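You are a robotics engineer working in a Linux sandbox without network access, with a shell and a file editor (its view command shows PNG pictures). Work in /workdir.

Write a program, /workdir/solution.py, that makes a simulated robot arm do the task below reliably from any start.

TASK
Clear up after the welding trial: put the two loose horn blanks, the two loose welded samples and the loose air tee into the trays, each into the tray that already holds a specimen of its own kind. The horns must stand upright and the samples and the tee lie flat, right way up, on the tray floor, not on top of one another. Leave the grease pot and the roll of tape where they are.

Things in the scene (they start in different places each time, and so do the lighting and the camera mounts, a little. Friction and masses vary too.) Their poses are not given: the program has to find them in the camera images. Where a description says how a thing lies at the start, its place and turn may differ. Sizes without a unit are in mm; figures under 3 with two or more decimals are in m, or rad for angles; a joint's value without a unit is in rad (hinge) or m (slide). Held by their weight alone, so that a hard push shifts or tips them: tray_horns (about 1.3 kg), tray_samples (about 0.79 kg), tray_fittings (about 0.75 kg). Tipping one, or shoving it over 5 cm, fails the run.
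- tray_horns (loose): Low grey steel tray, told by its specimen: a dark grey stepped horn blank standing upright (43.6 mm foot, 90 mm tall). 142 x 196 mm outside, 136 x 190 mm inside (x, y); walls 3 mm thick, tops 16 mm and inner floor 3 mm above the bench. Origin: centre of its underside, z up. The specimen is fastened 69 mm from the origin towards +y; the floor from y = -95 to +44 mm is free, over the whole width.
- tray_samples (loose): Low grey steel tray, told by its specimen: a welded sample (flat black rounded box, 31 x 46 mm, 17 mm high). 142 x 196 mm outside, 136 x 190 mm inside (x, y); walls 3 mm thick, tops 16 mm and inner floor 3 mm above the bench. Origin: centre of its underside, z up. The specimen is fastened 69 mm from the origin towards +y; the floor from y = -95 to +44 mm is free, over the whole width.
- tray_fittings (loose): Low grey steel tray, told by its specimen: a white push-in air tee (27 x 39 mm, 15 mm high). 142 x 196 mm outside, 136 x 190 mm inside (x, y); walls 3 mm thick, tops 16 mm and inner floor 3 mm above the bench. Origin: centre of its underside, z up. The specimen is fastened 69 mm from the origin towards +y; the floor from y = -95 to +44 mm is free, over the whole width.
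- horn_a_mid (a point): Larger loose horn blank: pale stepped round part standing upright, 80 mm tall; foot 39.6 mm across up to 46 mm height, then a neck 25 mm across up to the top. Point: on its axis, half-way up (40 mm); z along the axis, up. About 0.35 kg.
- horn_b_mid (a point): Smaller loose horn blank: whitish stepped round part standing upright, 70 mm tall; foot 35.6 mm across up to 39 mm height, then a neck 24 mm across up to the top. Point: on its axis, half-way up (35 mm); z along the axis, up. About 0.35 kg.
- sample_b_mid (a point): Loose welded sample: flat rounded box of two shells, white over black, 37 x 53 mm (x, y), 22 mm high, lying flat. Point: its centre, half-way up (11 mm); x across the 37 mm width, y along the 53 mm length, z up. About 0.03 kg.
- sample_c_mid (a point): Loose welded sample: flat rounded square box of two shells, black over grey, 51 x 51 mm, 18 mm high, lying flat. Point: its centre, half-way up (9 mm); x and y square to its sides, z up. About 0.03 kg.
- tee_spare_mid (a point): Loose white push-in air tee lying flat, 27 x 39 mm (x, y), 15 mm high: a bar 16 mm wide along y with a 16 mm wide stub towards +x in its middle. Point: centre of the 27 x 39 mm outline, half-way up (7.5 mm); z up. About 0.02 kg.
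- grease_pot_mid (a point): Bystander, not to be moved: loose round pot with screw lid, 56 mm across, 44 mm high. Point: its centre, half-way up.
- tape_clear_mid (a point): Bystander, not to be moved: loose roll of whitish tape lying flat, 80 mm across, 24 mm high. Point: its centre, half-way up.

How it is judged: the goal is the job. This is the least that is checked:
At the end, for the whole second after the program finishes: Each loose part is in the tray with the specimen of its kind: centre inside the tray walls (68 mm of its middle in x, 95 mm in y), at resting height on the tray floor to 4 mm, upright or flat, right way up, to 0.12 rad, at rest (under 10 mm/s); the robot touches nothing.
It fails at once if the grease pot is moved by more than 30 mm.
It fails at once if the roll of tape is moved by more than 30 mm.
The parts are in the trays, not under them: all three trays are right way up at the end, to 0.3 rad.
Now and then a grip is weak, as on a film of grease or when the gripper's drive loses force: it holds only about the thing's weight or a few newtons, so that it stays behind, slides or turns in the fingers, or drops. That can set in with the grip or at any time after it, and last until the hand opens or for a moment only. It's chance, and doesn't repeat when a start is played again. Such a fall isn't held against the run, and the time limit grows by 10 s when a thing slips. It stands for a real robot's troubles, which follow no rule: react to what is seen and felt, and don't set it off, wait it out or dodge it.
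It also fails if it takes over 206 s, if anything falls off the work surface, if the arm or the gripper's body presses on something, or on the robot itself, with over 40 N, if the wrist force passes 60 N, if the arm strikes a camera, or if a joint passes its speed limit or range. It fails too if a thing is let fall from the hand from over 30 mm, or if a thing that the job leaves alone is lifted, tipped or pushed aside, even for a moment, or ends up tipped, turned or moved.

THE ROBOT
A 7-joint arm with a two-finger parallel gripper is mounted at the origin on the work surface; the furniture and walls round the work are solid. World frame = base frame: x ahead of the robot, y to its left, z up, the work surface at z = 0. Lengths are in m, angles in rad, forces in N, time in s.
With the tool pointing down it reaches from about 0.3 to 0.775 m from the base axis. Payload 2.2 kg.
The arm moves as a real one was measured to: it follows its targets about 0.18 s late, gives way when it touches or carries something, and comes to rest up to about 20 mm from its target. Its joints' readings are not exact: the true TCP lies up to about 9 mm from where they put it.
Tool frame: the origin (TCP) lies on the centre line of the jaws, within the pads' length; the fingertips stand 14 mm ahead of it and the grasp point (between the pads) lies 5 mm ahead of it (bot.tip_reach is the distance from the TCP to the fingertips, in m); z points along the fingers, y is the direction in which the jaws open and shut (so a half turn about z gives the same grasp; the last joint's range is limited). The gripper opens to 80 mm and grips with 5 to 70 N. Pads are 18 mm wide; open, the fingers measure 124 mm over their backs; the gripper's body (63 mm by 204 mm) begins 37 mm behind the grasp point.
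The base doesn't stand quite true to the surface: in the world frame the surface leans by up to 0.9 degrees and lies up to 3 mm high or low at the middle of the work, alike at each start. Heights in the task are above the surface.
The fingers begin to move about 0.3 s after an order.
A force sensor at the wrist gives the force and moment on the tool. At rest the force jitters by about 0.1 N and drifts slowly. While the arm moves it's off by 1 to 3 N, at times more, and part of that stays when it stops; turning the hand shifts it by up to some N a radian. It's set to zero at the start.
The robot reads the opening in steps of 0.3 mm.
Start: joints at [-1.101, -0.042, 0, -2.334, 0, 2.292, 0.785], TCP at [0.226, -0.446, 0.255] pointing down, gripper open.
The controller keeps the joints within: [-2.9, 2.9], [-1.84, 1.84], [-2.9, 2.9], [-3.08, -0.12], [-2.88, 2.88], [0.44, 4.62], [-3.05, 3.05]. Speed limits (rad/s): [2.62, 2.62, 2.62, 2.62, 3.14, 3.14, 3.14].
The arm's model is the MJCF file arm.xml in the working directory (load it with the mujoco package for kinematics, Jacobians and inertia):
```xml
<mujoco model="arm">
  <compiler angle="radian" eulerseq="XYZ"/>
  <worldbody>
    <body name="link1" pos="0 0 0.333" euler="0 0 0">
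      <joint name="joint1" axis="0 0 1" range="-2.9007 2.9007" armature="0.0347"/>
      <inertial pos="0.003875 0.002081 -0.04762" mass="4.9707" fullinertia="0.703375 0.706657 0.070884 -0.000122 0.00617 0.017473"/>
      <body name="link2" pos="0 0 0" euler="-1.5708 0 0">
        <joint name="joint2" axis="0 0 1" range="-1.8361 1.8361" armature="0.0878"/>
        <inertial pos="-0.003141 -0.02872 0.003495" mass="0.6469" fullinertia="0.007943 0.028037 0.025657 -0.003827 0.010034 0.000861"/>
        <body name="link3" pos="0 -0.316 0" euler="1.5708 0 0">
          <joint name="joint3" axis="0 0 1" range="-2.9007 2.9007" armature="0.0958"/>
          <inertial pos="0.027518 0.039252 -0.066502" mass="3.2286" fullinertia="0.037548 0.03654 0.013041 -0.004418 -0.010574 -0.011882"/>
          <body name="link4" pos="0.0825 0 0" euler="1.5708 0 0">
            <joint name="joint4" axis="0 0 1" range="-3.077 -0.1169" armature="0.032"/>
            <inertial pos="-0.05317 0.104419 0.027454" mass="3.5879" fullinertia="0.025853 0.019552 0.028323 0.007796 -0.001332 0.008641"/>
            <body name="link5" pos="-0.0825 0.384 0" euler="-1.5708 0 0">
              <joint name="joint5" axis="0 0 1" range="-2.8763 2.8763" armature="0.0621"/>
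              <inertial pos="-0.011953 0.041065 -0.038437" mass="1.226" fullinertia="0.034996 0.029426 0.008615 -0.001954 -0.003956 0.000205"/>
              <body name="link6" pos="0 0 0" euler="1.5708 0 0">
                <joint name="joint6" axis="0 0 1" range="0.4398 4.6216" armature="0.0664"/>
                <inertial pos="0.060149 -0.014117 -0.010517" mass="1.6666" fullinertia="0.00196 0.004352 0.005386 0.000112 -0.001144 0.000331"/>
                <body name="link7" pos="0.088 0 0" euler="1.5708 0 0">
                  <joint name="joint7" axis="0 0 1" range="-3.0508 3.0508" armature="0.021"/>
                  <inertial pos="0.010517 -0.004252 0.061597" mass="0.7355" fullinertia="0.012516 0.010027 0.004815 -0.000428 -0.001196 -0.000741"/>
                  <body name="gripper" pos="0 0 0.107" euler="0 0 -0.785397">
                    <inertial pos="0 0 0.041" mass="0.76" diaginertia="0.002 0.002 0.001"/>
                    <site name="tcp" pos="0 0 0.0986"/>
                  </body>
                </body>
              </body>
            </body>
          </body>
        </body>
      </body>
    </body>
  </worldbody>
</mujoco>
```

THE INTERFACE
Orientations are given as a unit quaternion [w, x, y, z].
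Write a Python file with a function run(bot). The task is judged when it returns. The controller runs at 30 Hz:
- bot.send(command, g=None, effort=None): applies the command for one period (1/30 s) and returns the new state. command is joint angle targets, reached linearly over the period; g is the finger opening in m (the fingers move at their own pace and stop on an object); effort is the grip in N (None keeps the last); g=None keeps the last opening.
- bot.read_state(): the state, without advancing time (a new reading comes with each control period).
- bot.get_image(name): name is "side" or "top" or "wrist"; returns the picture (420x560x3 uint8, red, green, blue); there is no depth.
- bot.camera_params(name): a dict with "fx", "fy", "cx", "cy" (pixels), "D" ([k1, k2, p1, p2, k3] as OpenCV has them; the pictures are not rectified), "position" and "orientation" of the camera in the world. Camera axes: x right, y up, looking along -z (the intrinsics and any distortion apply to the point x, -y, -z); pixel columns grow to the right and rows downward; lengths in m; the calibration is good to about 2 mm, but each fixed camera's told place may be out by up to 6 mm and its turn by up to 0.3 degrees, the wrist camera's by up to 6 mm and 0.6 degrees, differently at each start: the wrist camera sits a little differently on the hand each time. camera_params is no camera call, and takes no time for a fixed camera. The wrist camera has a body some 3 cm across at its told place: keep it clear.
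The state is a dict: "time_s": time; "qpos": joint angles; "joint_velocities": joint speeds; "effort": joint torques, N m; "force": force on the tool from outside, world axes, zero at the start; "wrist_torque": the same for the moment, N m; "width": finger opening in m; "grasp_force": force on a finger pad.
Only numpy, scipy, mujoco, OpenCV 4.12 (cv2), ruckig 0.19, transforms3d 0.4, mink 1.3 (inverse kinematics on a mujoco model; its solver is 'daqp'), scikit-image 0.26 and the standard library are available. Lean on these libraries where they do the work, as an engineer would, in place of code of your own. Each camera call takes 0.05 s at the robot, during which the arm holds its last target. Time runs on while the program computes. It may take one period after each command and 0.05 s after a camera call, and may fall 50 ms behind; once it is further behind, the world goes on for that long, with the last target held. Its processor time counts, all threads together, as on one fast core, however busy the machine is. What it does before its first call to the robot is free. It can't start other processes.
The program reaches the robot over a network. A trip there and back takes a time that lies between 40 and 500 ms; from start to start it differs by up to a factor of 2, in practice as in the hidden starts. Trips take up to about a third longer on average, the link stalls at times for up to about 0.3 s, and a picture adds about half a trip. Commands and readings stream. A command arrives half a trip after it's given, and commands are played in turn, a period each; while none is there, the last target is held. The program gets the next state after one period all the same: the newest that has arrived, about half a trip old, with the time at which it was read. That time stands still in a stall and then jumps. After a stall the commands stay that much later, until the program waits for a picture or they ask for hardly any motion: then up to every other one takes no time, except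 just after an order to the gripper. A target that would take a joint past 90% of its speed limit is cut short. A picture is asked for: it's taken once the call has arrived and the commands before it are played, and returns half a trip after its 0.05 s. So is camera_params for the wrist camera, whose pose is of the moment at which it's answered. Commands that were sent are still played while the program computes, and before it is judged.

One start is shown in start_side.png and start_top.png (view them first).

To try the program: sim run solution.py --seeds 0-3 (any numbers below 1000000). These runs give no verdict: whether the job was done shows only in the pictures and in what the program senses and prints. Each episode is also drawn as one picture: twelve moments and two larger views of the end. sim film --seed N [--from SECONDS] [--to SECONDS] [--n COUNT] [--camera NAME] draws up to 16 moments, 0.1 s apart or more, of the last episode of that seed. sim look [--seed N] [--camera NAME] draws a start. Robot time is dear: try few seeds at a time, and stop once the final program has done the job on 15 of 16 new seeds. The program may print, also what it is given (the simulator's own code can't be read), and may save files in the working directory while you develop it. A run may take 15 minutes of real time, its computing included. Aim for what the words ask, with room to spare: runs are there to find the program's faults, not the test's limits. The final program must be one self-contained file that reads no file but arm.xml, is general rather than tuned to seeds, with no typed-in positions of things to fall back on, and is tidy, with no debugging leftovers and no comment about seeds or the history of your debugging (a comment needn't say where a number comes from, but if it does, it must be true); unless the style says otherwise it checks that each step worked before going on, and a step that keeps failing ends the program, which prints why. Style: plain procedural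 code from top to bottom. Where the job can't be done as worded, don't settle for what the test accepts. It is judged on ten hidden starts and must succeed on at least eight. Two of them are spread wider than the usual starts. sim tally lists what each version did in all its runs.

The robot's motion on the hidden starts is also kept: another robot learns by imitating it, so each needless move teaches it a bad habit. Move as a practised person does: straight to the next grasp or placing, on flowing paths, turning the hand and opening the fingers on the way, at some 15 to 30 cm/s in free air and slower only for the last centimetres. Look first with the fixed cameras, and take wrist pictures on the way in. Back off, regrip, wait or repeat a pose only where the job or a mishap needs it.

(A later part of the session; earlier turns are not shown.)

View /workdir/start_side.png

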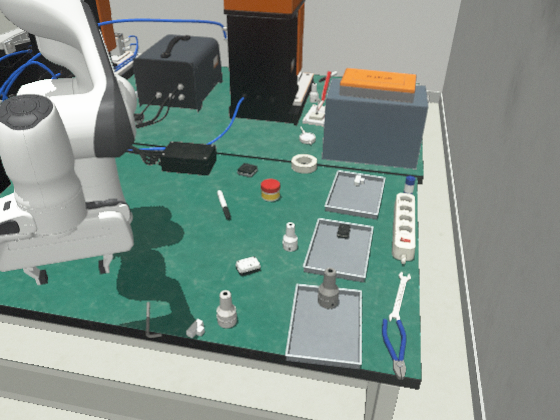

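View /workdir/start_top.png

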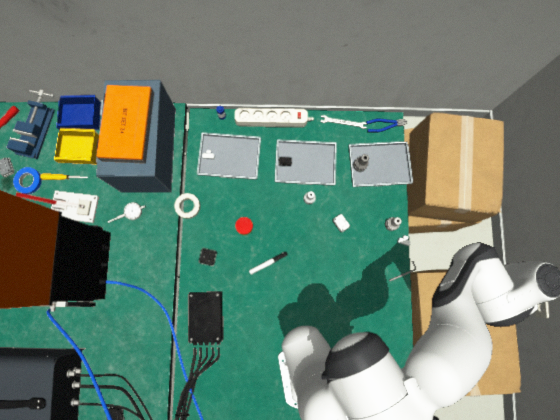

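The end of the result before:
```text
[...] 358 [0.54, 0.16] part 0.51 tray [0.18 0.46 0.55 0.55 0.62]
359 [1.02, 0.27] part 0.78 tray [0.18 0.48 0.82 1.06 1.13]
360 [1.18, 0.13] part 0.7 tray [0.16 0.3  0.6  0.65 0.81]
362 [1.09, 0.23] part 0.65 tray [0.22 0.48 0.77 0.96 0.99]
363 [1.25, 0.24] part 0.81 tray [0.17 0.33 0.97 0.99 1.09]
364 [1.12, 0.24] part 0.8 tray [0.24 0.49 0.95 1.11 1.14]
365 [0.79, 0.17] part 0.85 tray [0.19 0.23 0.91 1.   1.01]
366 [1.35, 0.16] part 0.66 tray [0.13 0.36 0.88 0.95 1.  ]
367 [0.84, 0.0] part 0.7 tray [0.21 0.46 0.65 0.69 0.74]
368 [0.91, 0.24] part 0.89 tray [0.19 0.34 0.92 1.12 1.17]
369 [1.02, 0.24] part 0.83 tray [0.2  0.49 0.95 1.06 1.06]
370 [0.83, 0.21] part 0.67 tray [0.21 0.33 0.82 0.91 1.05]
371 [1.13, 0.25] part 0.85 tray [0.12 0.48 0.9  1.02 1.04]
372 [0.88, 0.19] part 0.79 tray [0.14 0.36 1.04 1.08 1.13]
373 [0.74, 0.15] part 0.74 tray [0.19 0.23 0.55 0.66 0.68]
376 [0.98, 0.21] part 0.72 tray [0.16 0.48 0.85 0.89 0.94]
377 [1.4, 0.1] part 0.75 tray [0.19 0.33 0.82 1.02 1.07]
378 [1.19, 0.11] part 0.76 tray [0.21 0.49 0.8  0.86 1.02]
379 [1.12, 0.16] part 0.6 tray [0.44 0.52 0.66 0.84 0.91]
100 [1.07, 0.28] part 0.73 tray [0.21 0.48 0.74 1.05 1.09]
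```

```bash
cd /workdir && python - <<'EOF'
s=open('dev/reg.py').read()
s=s.replace("        R=cv2.Rodrigues(rv)[0].T; pos=(-R@tv)[:,0]\n","""        from scipy.optimize import least_squares
        X=P[[a.queryIdx for a in m]]; U=np.float64([k2[a.trainIdx].pt for a in m]); p0=np.mean([r['fixed'][cam][0][1]['position'] for r in refs],0)
        w=np.zeros(len(X)); w[inl[:,0]]=1
        def res(x):
            R=cv2.Rodrigues(x[:3])[0]; return np.r_[((cv2.projectPoints(X,x[:3],-R@x[3:],K,D)[0][:,0]-U)*w[:,None]).ravel(),(x[3:]-p0)/.008]
        x=np.r_[cv2.Rodrigues(S.camera_axes(l).T)[0][:,0],p0]
        x=least_squares(res,x).x; w[:]=1; x=least_squares(res,x,loss='cauchy',f_scale=.7).x
        R=cv2.Rodrigues(x[:3])[0].T; pos=x[3:]
""")
open('dev/reg.py','w').write(s)
EOF
python dev/reg.py
PYTHONPATH=dev python - <<'EOF'
from ed import *
rep("""BENCH_MIDDLE = np""","""WORK_AREA = BENCH[..., 1] < 0.50  # further left there is only equipment, and at times the tape
BENCH_MIDDLE = np""")
rep("(green < 1.4 * red) & (green > 50)","(green < 1.4 * red) & (green > 50) & WORK_AREA")
rep("    blobs[BENCH[..., 0] > max(tray[0] for tray in trays.values()) + 0.05] = 0","    blobs *= WORK_AREA & (BENCH[..., 0] < max(tray[0] for tray in trays.values()) + 0.05)")
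save()
EOF
OMP_NUM_THREADS=1 python dev/t_looks.py
```

```text
[(421.7, np.float64(-0.055769906635632346)), (421.7, np.float64(-0.055769906635632346)), (421.7, np.float64(-0.055769906635632346))]
top 329 21 [0.209 0.092 1.346]
top 354 24 [0.226 0.11  1.363]
[(502.4, np.float64(0.008169590281445817)), (502.4, np.float64(0.008169590281445817)), (502.4, np.float64(0.008169590281445817))]
313 [1.14, 0.42] part 0.89 tray [0.21 0.37 0.96 1.15 1.2 ]
318 STOP the fixed cameras do not show sample_c [0.75, 0.05]
333 [0.74, 0.47] part 0.87 tray [0.18 0.5  1.12 1.14 1.15]
341 [1.21, 0.45] part 0.91 tray [0.26 0.5  0.9  1.09 1.09]
345 [1.27, 0.15] part 0.76 tray [0.15 0.2  0.93 1.1  1.11]
372 [0.8, 0.2] part 0.79 tray [0.2  0.21 1.11 1.17 1.18]
```

View /workdir/dev/m0.png

View /workdir/dev/m1.png

View /workdir/dev/m2.png

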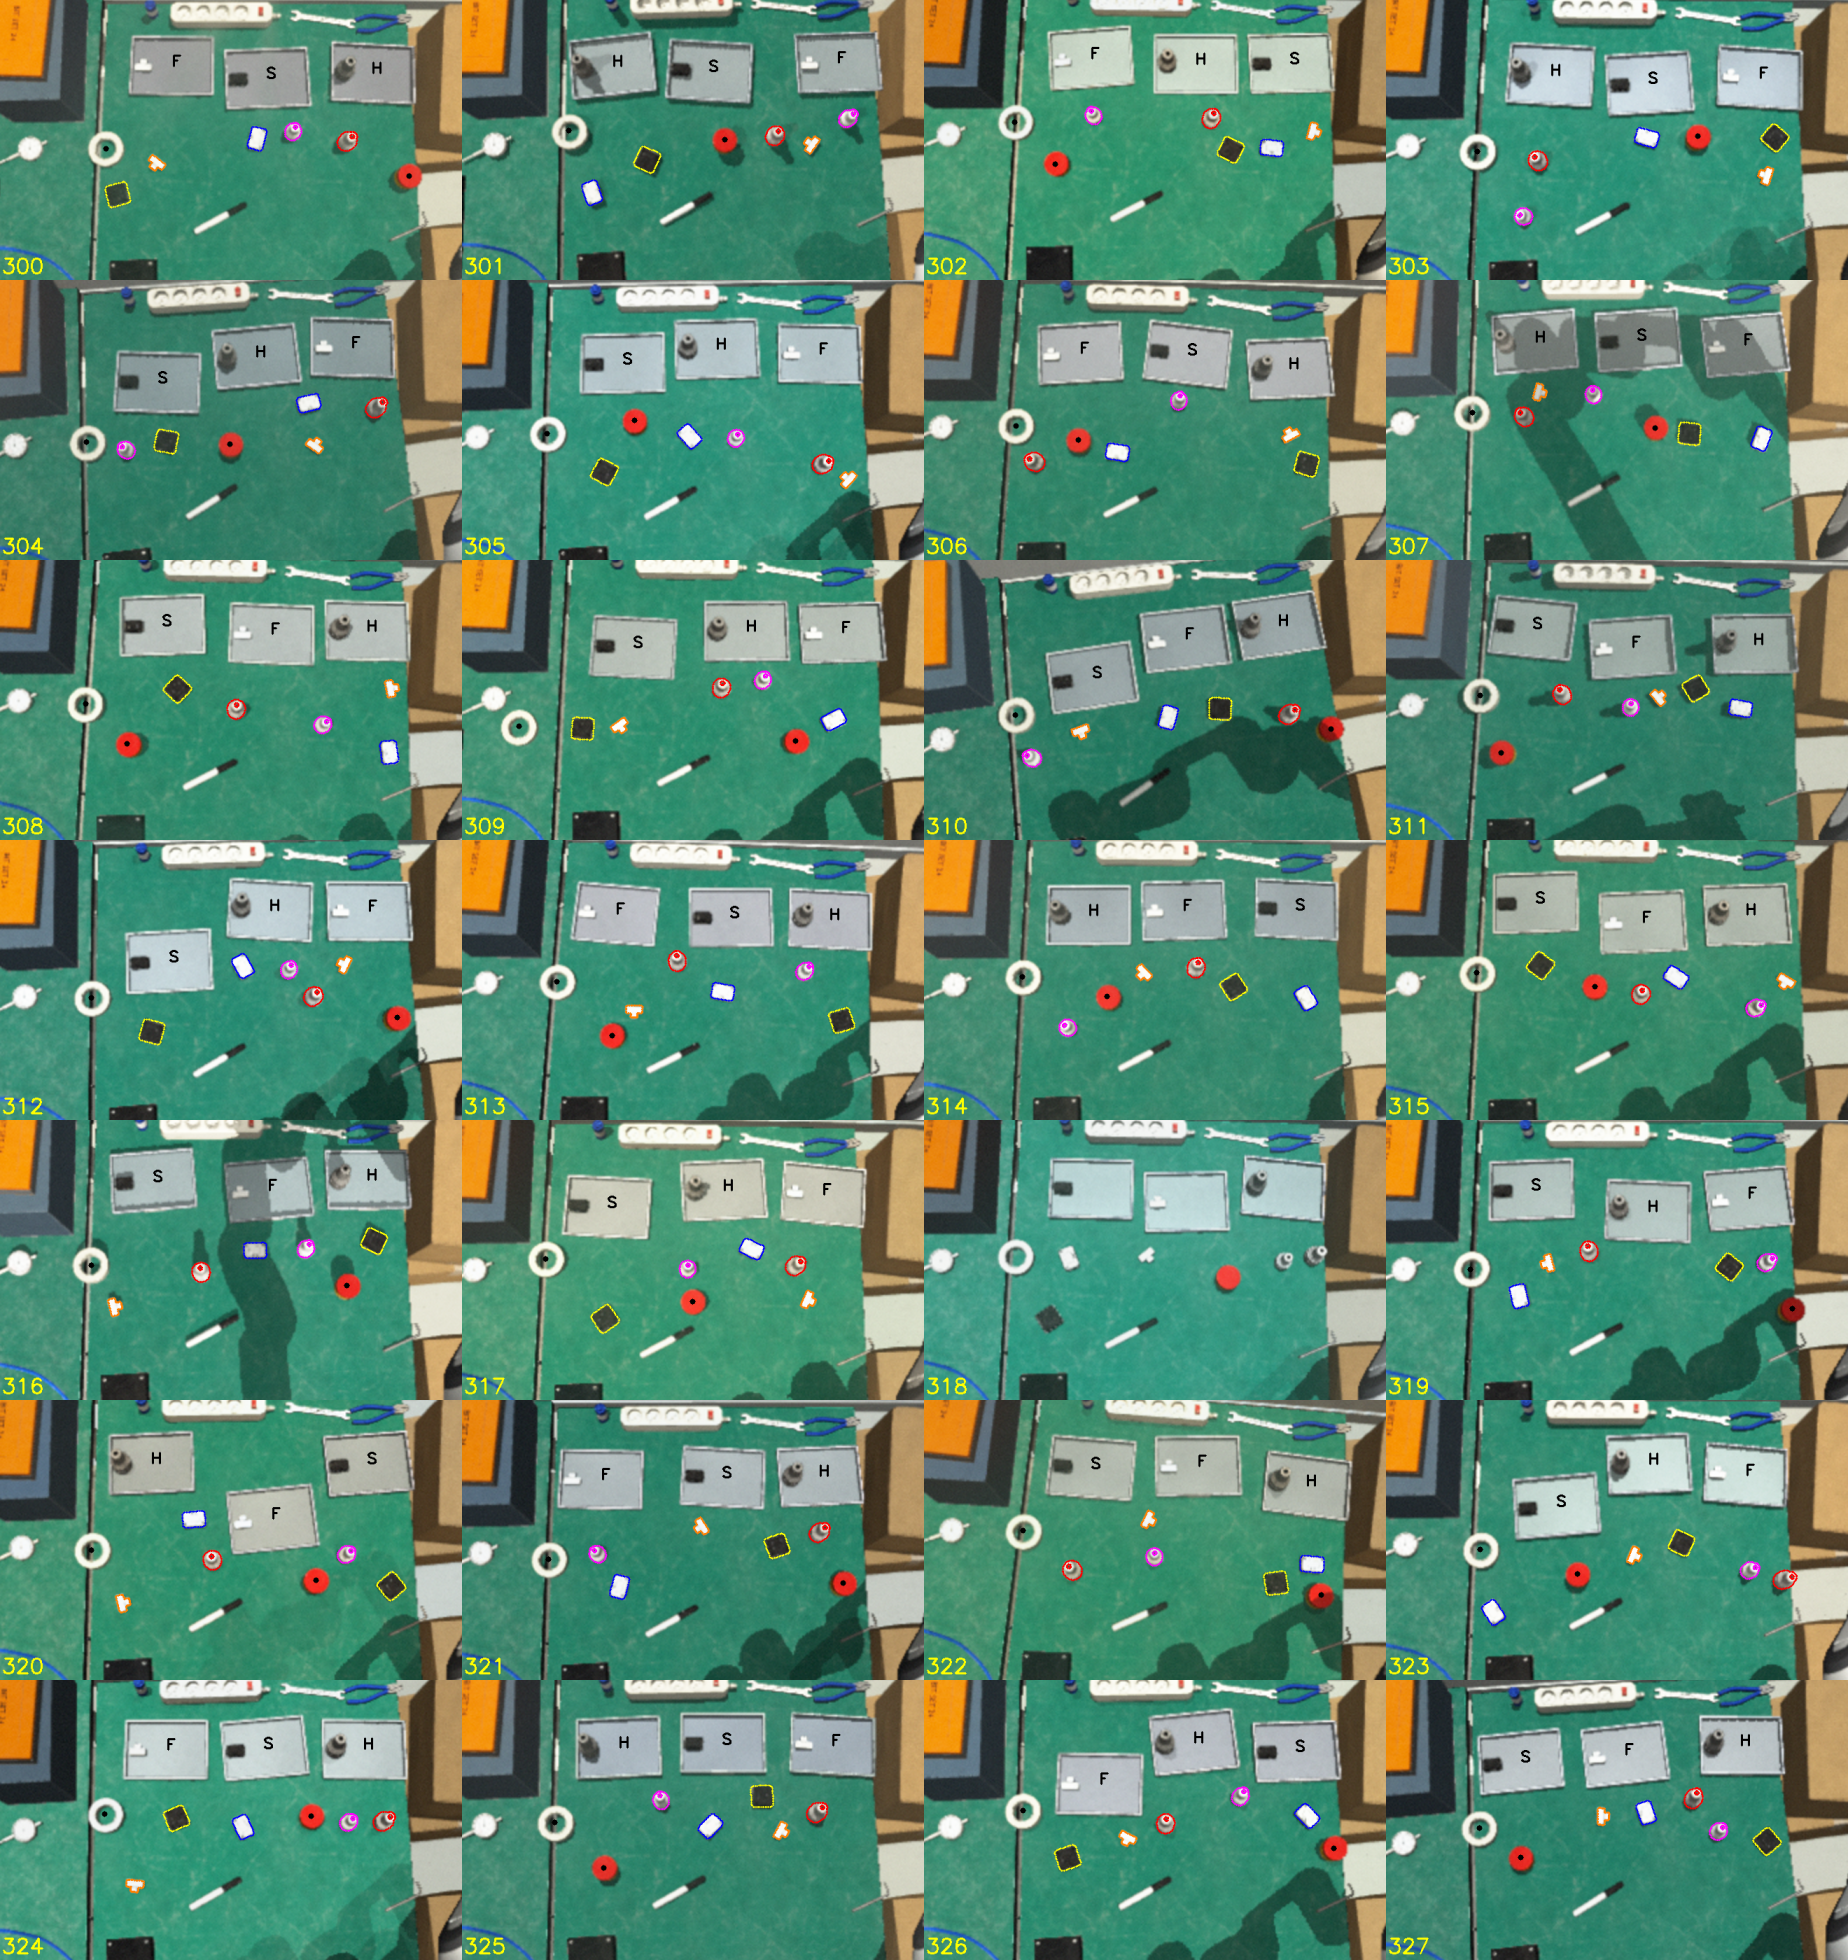

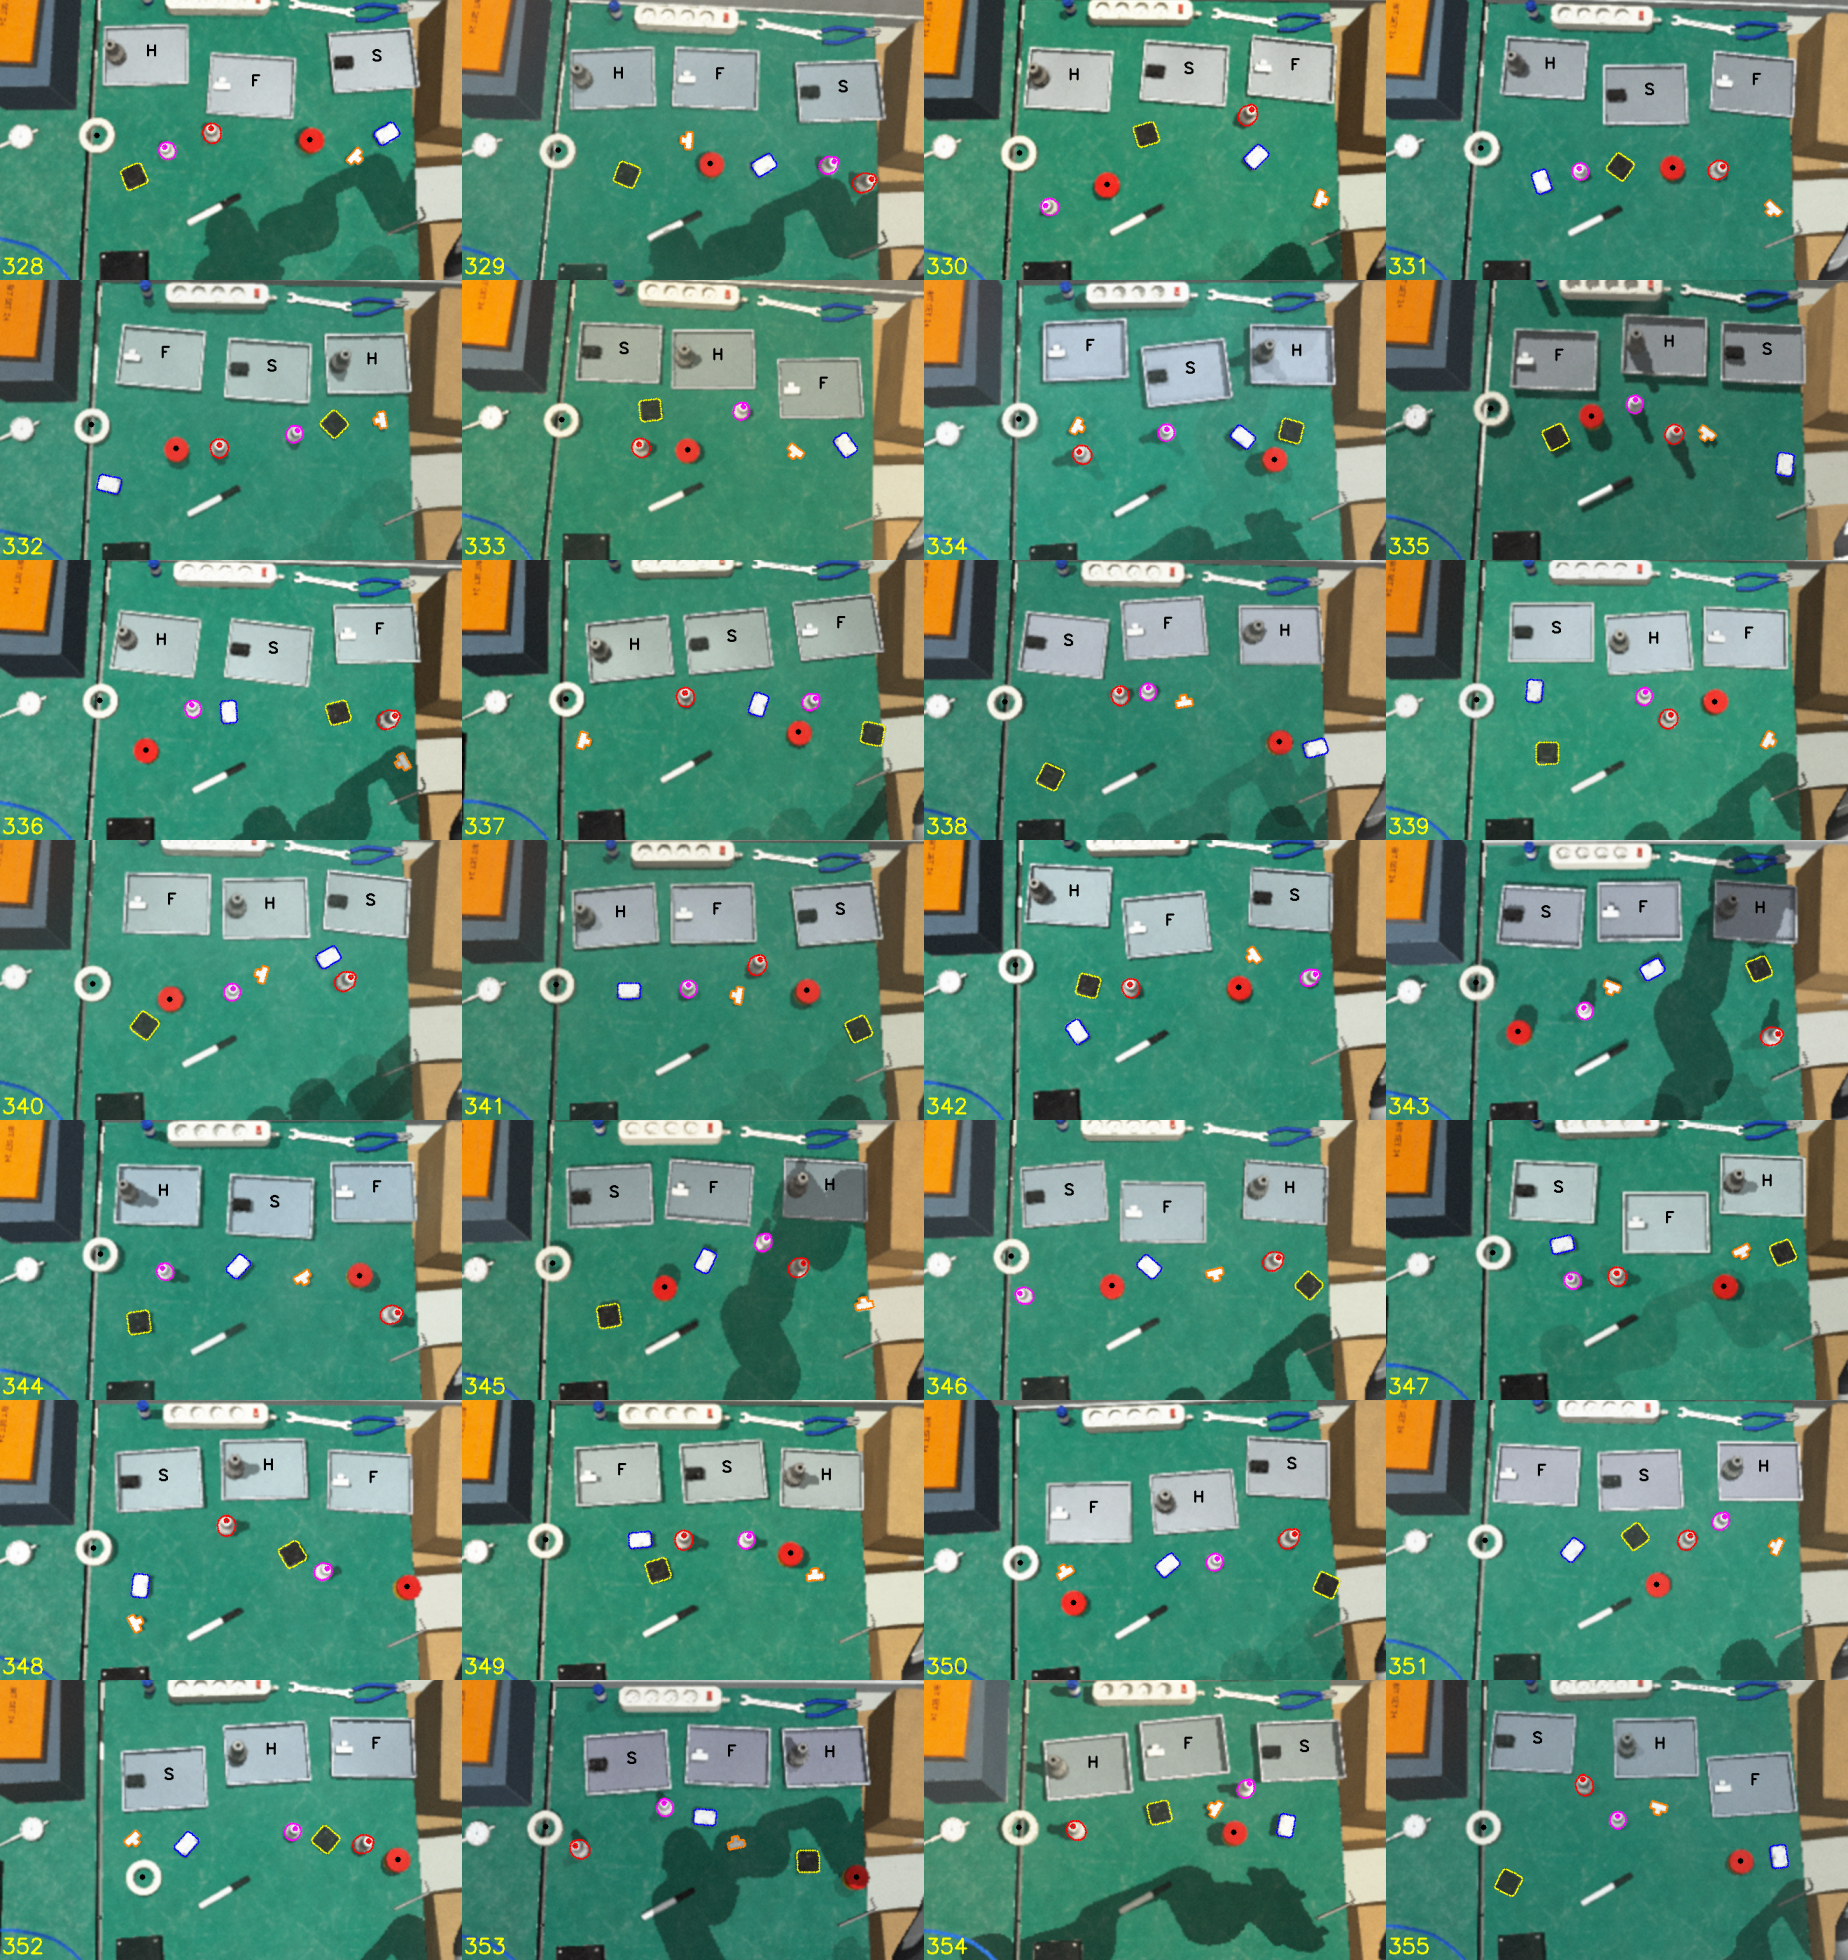

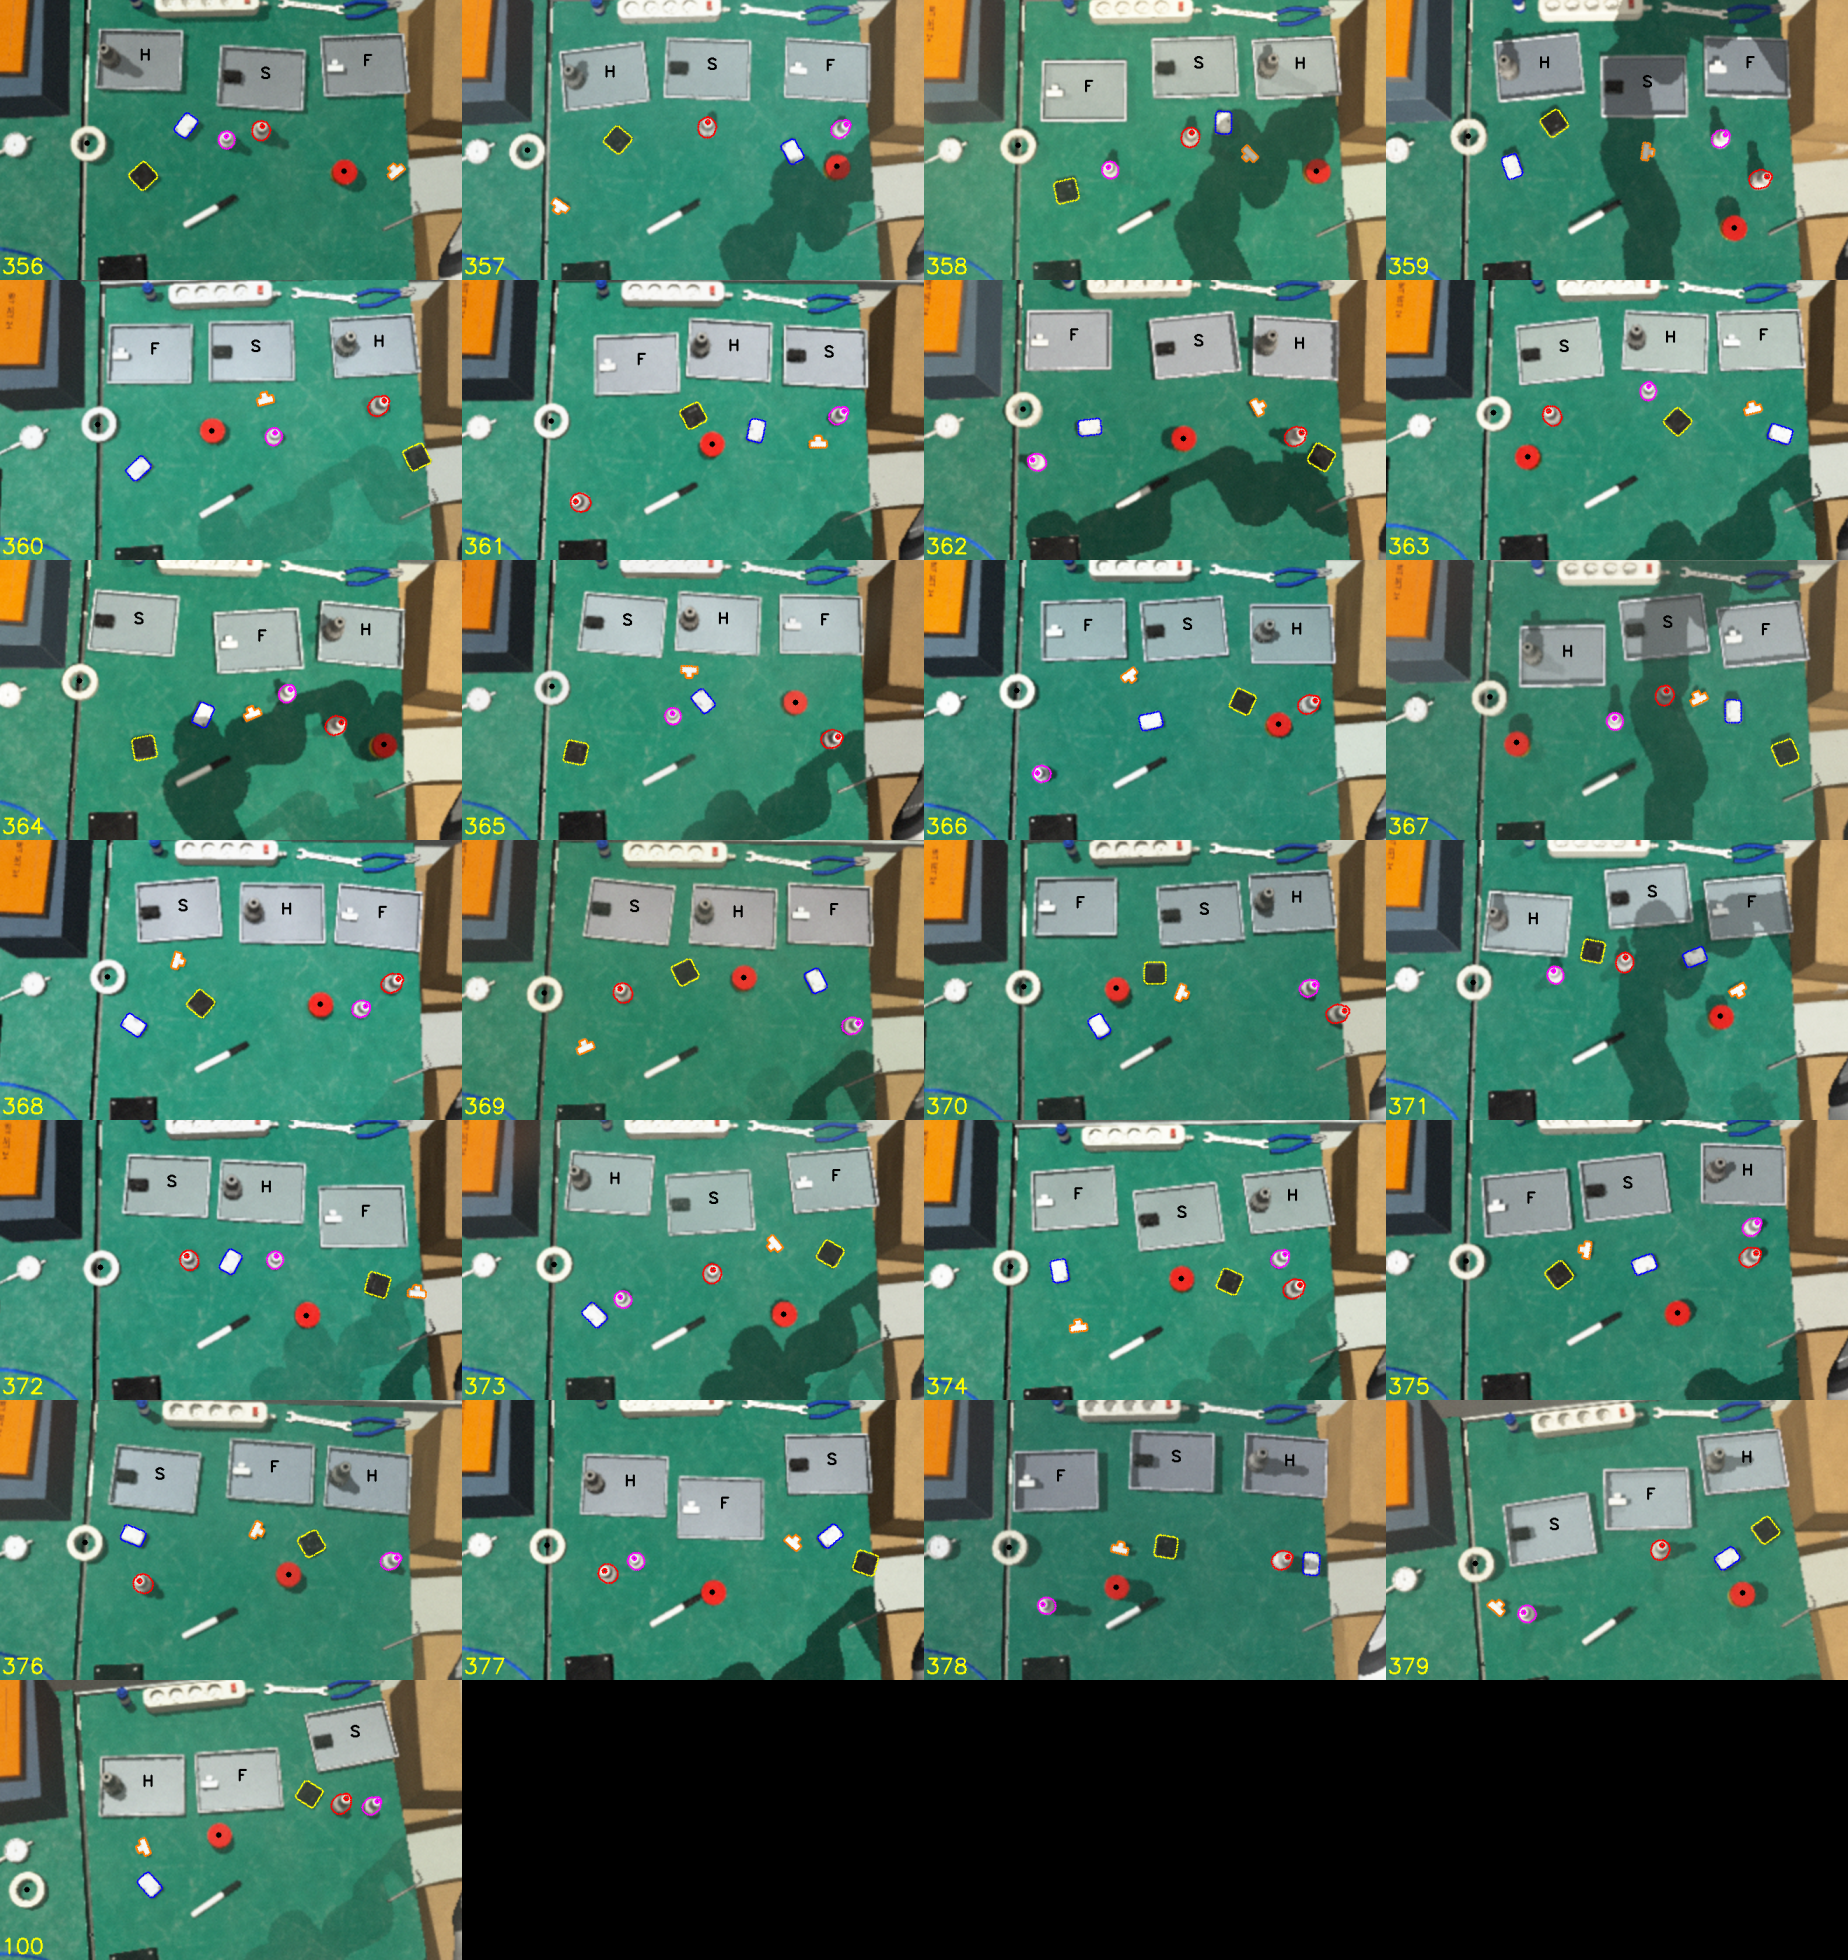

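```bash
cd /workdir && cat > dev/t_318.py <<'EOF'
exec(open('dev/t_looks.py').read().split('lsa=')[0])
rows=[]
for k in (318,345,358):
    r=[]
    for c in ('top','side'):
        v=S.fixed_view(B(k),c); r+= [S.bench_map(v,v.image,.012)[...,::-1],np.dstack([S.bench_map(v,v.mat,.012)*255]*3)]
        red,green,blue=cv2.split(v.image.astype(np.float32)); 
    rows.append(np.hstack(r).astype(np.uint8))
cv2.imwrite('dev/m.png',cv2.resize(np.vstack(rows),None,fx=1.7,fy=1.7))
pk=S.peaks
def spy(resp,count=1,spacing=0):
    c=pk(resp,count,spacing)
    if count==8: print([(S.BENCH[x].round(2).tolist(),round(float(resp[x]),2)) for x in pk(resp,12,spacing)])
    return c
S.peaks=spy
for k in (318,345,358,372):
    try: S.survey(B(k))
    except S.Stop as e: print(e)
EOF
python dev/t_318.py
```

View /workdir/dev/m.png

```text
[([0.48, -0.3], 1.0), ([0.46, 0.28], 1.0), ([0.46, -0.22], 1.0), ([0.48, 0.1], 0.92), ([0.21, -0.41], 0.62), ([0.21, -0.36], 0.61), ([0.27, 0.17], 0.54), ([0.3, 0.13], 0.5), ([0.32, 0.32], 0.45), ([0.54, 0.48], 0.42), ([0.7, -0.36], 0.39), ([0.66, -0.41], 0.38)]
the fixed cameras do not show sample_c
[([0.51, -0.08], 1.0), ([0.45, -0.17], 1.0), ([0.47, 0.05], 1.0), ([0.34, 0.27], 0.99), ([0.36, -0.31], 0.73), ([0.21, -0.41], 0.62), ([0.28, 0.16], 0.61), ([0.21, -0.36], 0.61), ([0.54, 0.47], 0.57), ([0.3, 0.12], 0.52), ([0.59, -0.36], 0.41), ([0.66, -0.36], 0.39)]
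[([0.47, 0.02], 1.0), ([0.4, 0.21], 1.0), ([0.51, -0.06], 1.0), ([0.36, 0.31], 0.97), ([0.43, -0.11], 0.93), ([0.21, -0.41], 0.62), ([0.21, -0.36], 0.62), ([0.28, 0.16], 0.61), ([0.54, 0.47], 0.57), ([0.3, 0.12], 0.53), ([0.69, -0.36], 0.39), ([0.6, -0.36], 0.39)]
[([0.46, 0.2], 1.0), ([0.45, 0.01], 1.0), ([0.45, 0.11], 1.0), ([0.39, -0.22], 0.98), ([0.37, -0.31], 0.69), ([0.21, -0.41], 0.62), ([0.21, -0.36], 0.6), ([0.28, 0.16], 0.59), ([0.3, 0.12], 0.52), ([0.54, 0.47], 0.5), ([0.67, -0.41], 0.38), ([0.26, -0.41], 0.38)]
```

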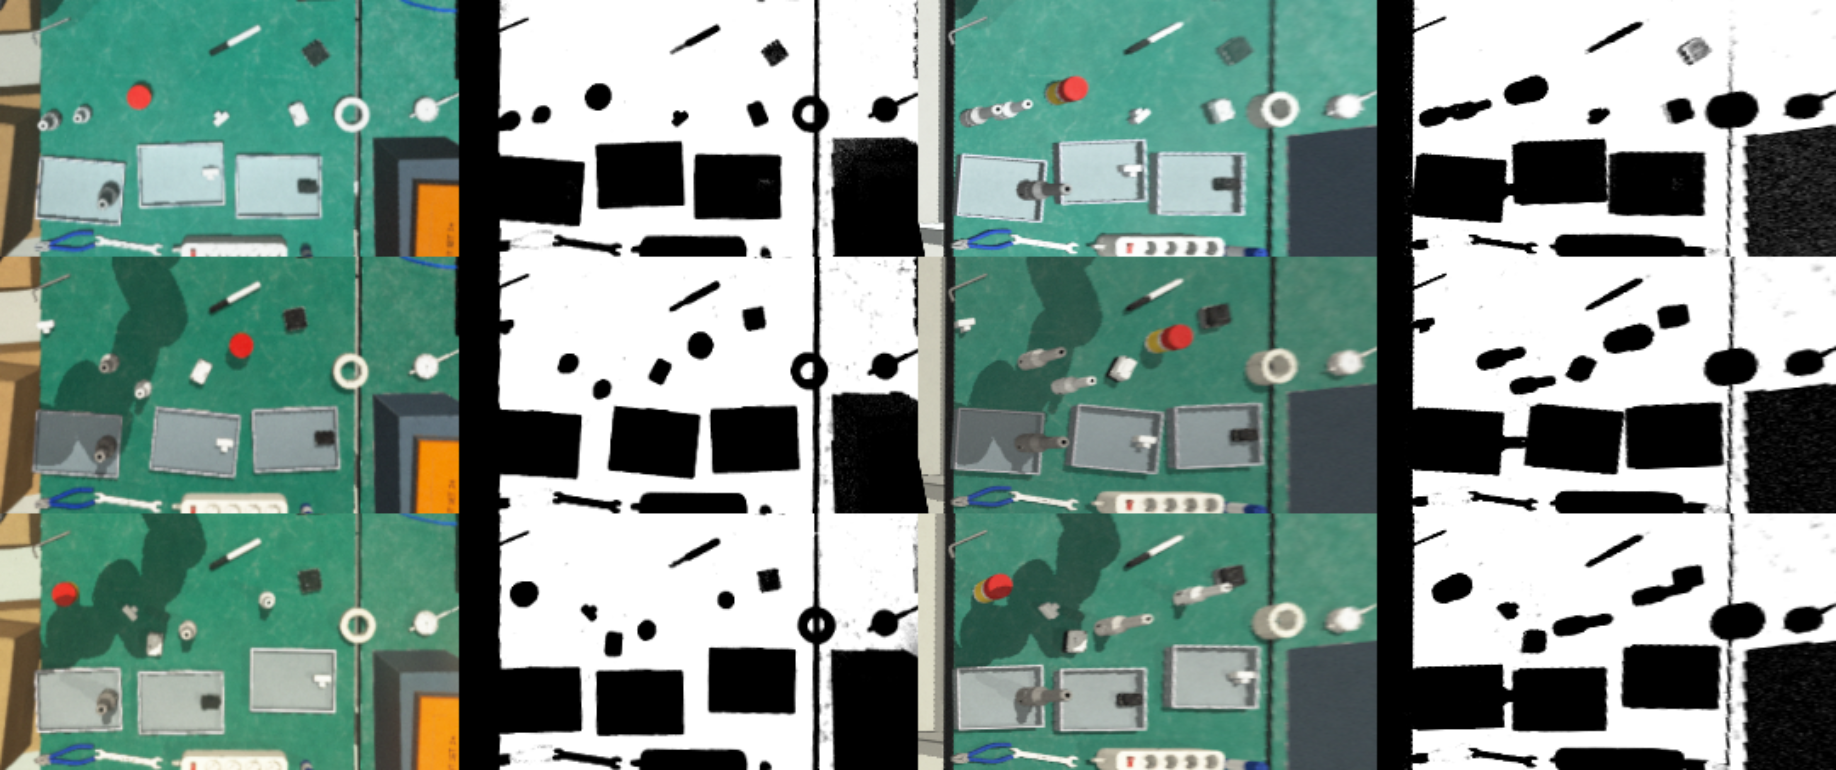

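```bash
cd /workdir && PYTHONPATH=dev python - <<'EOF'
from ed import *
rep('''    """The loose parts: each kind is tried on each spot where both cameras miss the mat."""
    solid = np.minimum(*(1 - bench_map(view, view.mat, 12 * MM) for view in (top, side)))
''','''    """The loose parts: each kind is tried on each spot where the cameras miss the mat."""
    solid = (1 - bench_map(top, top.mat, 12 * MM)) * (1 - 0.5 * bench_map(side, side.mat, 12 * MM))
''')
rep("peaks(blobs, 8, 45 * MM)","peaks(blobs, 11, 45 * MM)")
save()
EOF
OMP_NUM_THREADS=1 python dev/t_looks.py;  OMP_NUM_THREADS=1 python dev/t_photo.py | cut -c1-110; cat dev/fake.py
```

```text
313 [1.14, 0.38] part 0.89 tray [0.21 0.37 0.96 1.15 1.2 ]
333 [0.74, 0.44] part 0.87 tray [0.18 0.5  1.12 1.14 1.15]
341 [1.21, 0.45] part 0.91 tray [0.26 0.5  0.9  1.09 1.09]
345 [1.27, 0.15] part 0.76 tray [0.15 0.2  0.93 1.1  1.11]
372 [0.8, 0.22] part 0.79 tray [0.2  0.21 1.11 1.17 1.18]
377 [1.39, 0.16] part 0.8 tray [0.16 0.19 0.98 1.14 1.14]
000 [190 202 200] dark:1 dark.75:0 bright:1 warm:0 cool:1 warm2:1 cool2:1
001 [162 165 167] dark:0 dark.75:0 bright:4 warm:1 cool:1 warm2:1 cool2:1
002 [189 193 199] dark:0 dark.75:0 bright:0 warm:0 cool:0 warm2:0 cool2:1
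003 [169 185 180] dark:0 dark.75:0 bright:0 warm:0 cool:0 warm2:1 cool2:0
004 [183 184 187] dark:0 dark.75:0 bright:4 warm:1 cool:0 warm2:0 cool2:1
005 [178 188 188] dark:1 dark.75:1 bright:1 warm:1 cool:0 warm2:1 cool2:1
006 [175 189 198] dark:4 dark.75:4 bright:1 warm:4 cool:4 warm2:4 cool2:1
007 [199 210 213] dark:0 dark.75:0 bright:1 warm:0 cool:0 warm2:1 cool2:1
008 [176 174 168] dark:1 dark.75:0 bright:1 warm:1 cool:0 warm2:0 cool2:1
009 [166 174 172] dark:0 dark.75:0 bright:1 warm:1 cool:1 warm2:0 cool2:1
010 [151 169 170] dark:4 dark.75:1 bright:1 warm:1 cool:4 warm2:1 cool2:1
011 [194 202 208] dark:0 dark.75:0 bright:1 warm:0 cool:0 warm2:1 cool2:1
012 [207 215 218] dark:0 dark.75:0 bright:1 warm:1 cool:1 warm2:1 cool2:4
013 [183 190 189] dark:1 dark.75:0 bright:0 warm:0 cool:0 warm2:0 cool2:1
015 [183 198 199] dark:2 dark.75:2 bright:2 warm:2 cool:0 warm2:2 cool2:1
019 [185 192 195] dark:0 dark.75:0 bright:1 warm:0 cool:1 warm2:0 cool2:1
020 [172 192 191] dark:1 dark.75:0 bright:0 warm:0 cool:1 warm2:1 cool2:1
023 [169 181 169] dark:1 dark.75:1 bright:1 warm:1 cool:1 warm2:1 cool2:1
027 [173 186 183] dark:4 dark.75:0 bright:0 warm:4 cool:4 warm2:1 cool2:4
028 [172 188 183] dark:1 dark.75:0 bright:0 warm:0 cool:1 warm2:0 cool2:1
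# offline smoke test: ideal arm, recorded fixed pictures, wrist measurement = guess
import sys,pickle,time; sys.path.insert(0,'.')
import numpy as np, solution as S
class Bot:
    tip_reach=.0136
    def __init__(s,d): s.d=d; s.st=dict(d['s']); s.q=[]; s.arm=None
    def read_state(s): return s.st
    def get_image(s,n): return s.d[n]
    def camera_params(s,n): return s.d[n+'_p']
    def send(s,q,g,e):
        s.q.append(q); a=s.arm; st=dict(s.st); st['time_s']+=1/30; st['qpos']=a.joints.q
        st['width']=max(g,s.hold.span if g==0 else 0); st['grasp_force']=e*(g==0)
        st["force"]=np.array([0,0,10.*(g==0 and a.load>0 and a.stride[2]<0 and a.pose[2]<s.hold.setting[2]+.003)]); s.st=st; s.P.append(a.pose); return st
sa,cg=S.start_arm,S.choose_grip
def start(b): b.arm=sa(b); b.P=[]; return b.arm
def choose(a,*x): r=cg(a,*x); a.bot.hold=r; return r
S.tone_error_=S.tone_error; S.tone_error=lambda v,k,p: 0 if v.position[2]<.5 else S.tone_error_(v,k,p)
S.start_arm=start; S.choose_grip=choose; S.measure=lambda v,k,g,*r:g.copy()
for k in map(int,sys.argv[1:]):
    b=Bot(pickle.load(open(f'data/cap_{k}.pkl','rb'))); t=time.process_time(); S.run(b)
    P=np.array(b.P); v=np.linalg.norm(np.diff(P[:,:3],axis=0),axis=1)*30
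    print('T',b.st['time_s'],'cpu',time.process_time()-t,'vmax',v.max(),'qd',(abs(np.diff(b.q,axis=0)).max(0)*30).round(2))
sys.path.insert(0,'dev'); from plot import plot
t=np.arange(len(P))/30; plot([(n,[(t,P[:,i])]) for i,n in enumerate('xyzw')]+[('v',[(t[1:],v)])])
```

```bash
cd /workdir && cat > dev/fake2.py <<'EOF'
exec(open('dev/fake.py').read().split('for k in map')[0])
import io,contextlib
A=pickle.load(open('data/looks/all.pkl','rb')); d0=pickle.load(open('data/cap_0.pkl','rb'))
ev=[]
g0=S.grasp
def grasp(a,sc,p,h): ev.append((p.name,'grip',round(h.room*1e3),h.off_centre)); return g0(a,sc,p,h)
S.grasp=grasp
cp=S.choose_place
def chp(a,sc,p,h):
    r=cp(a,sc,p,h); bars=np.vstack([S.hand_bars(h.span+S.RELEASE_ROOM),S.part_bars(p.kind,h)])
    ev.append((p.name,'put',round(S.clearance(r[None],bars,S.obstacles(sc,p))[0]*1e3),round(np.hypot(*r[:2]),2))); return r
S.choose_place=chp
mw=S.make_way
def m2(*a): ev.append(('makeway','',-1,0)); return mw(*a)
S.make_way=m2
Q=[]
for k in [int(a) for a in sys.argv[1:]] or [*range(300,380),100]:
    d=dict(d0,top=A['top',k][0],top_p=A['top',k][1],side=A['side',k][0],side_p=A['side',k][1]); b=Bot(d); ev.clear(); o=io.StringIO()
    with contextlib.redirect_stdout(o): S.run(b)
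    q=np.array(b.q); P=np.array(b.P); qd=(abs(np.diff(q,axis=0)).max(0)*30/[2.62,2.62,2.62,2.62,3.14,3.14,3.14]).max(); Q.append([q.min(0),q.max(0)])
    bad=[e for e in ev if e[2]<9]
    if bad or len(o.getvalue())>40 or qd>.65 or b.st['time_s']>34: print(k,o.getvalue().strip(),round(b.st['time_s']),round(qd,2),bad)
Q=np.array(Q); print(Q[:,0].min(0).round(2),Q[:,1].max(0).round(2))
EOF
OMP_NUM_THREADS=1 python dev/fake2.py
```

```text
303 All five parts are in their trays. 28 0.53 [('sample_b', 'grip', 7, False)]
304 All five parts are in their trays. 29 0.68 []
308 All five parts are in their trays. 29 0.55 [('tee', 'grip', 8, False)]
313 All five parts are in their trays. 27 0.58 [('tee', 'grip', 6, False)]
316 All five parts are in their trays. 30 0.48 [('sample_b', 'put', 5, np.float64(0.71))]
329 All five parts are in their trays. 31 0.49 [('tee', 'grip', 6, False)]
349 All five parts are in their trays. 29 0.61 [('tee', 'grip', 6, False)]
354 All five parts are in their trays. 25 0.61 [('tee', 'grip', 6, False)]
366 All five parts are in their trays. 28 0.56 [('tee', 'grip', 7, False)]
[-1.1  -0.52 -0.01 -3.   -0.01  2.18 -2.84] [ 0.9   1.    0.01 -1.24  0.01  3.07  2.95]
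```

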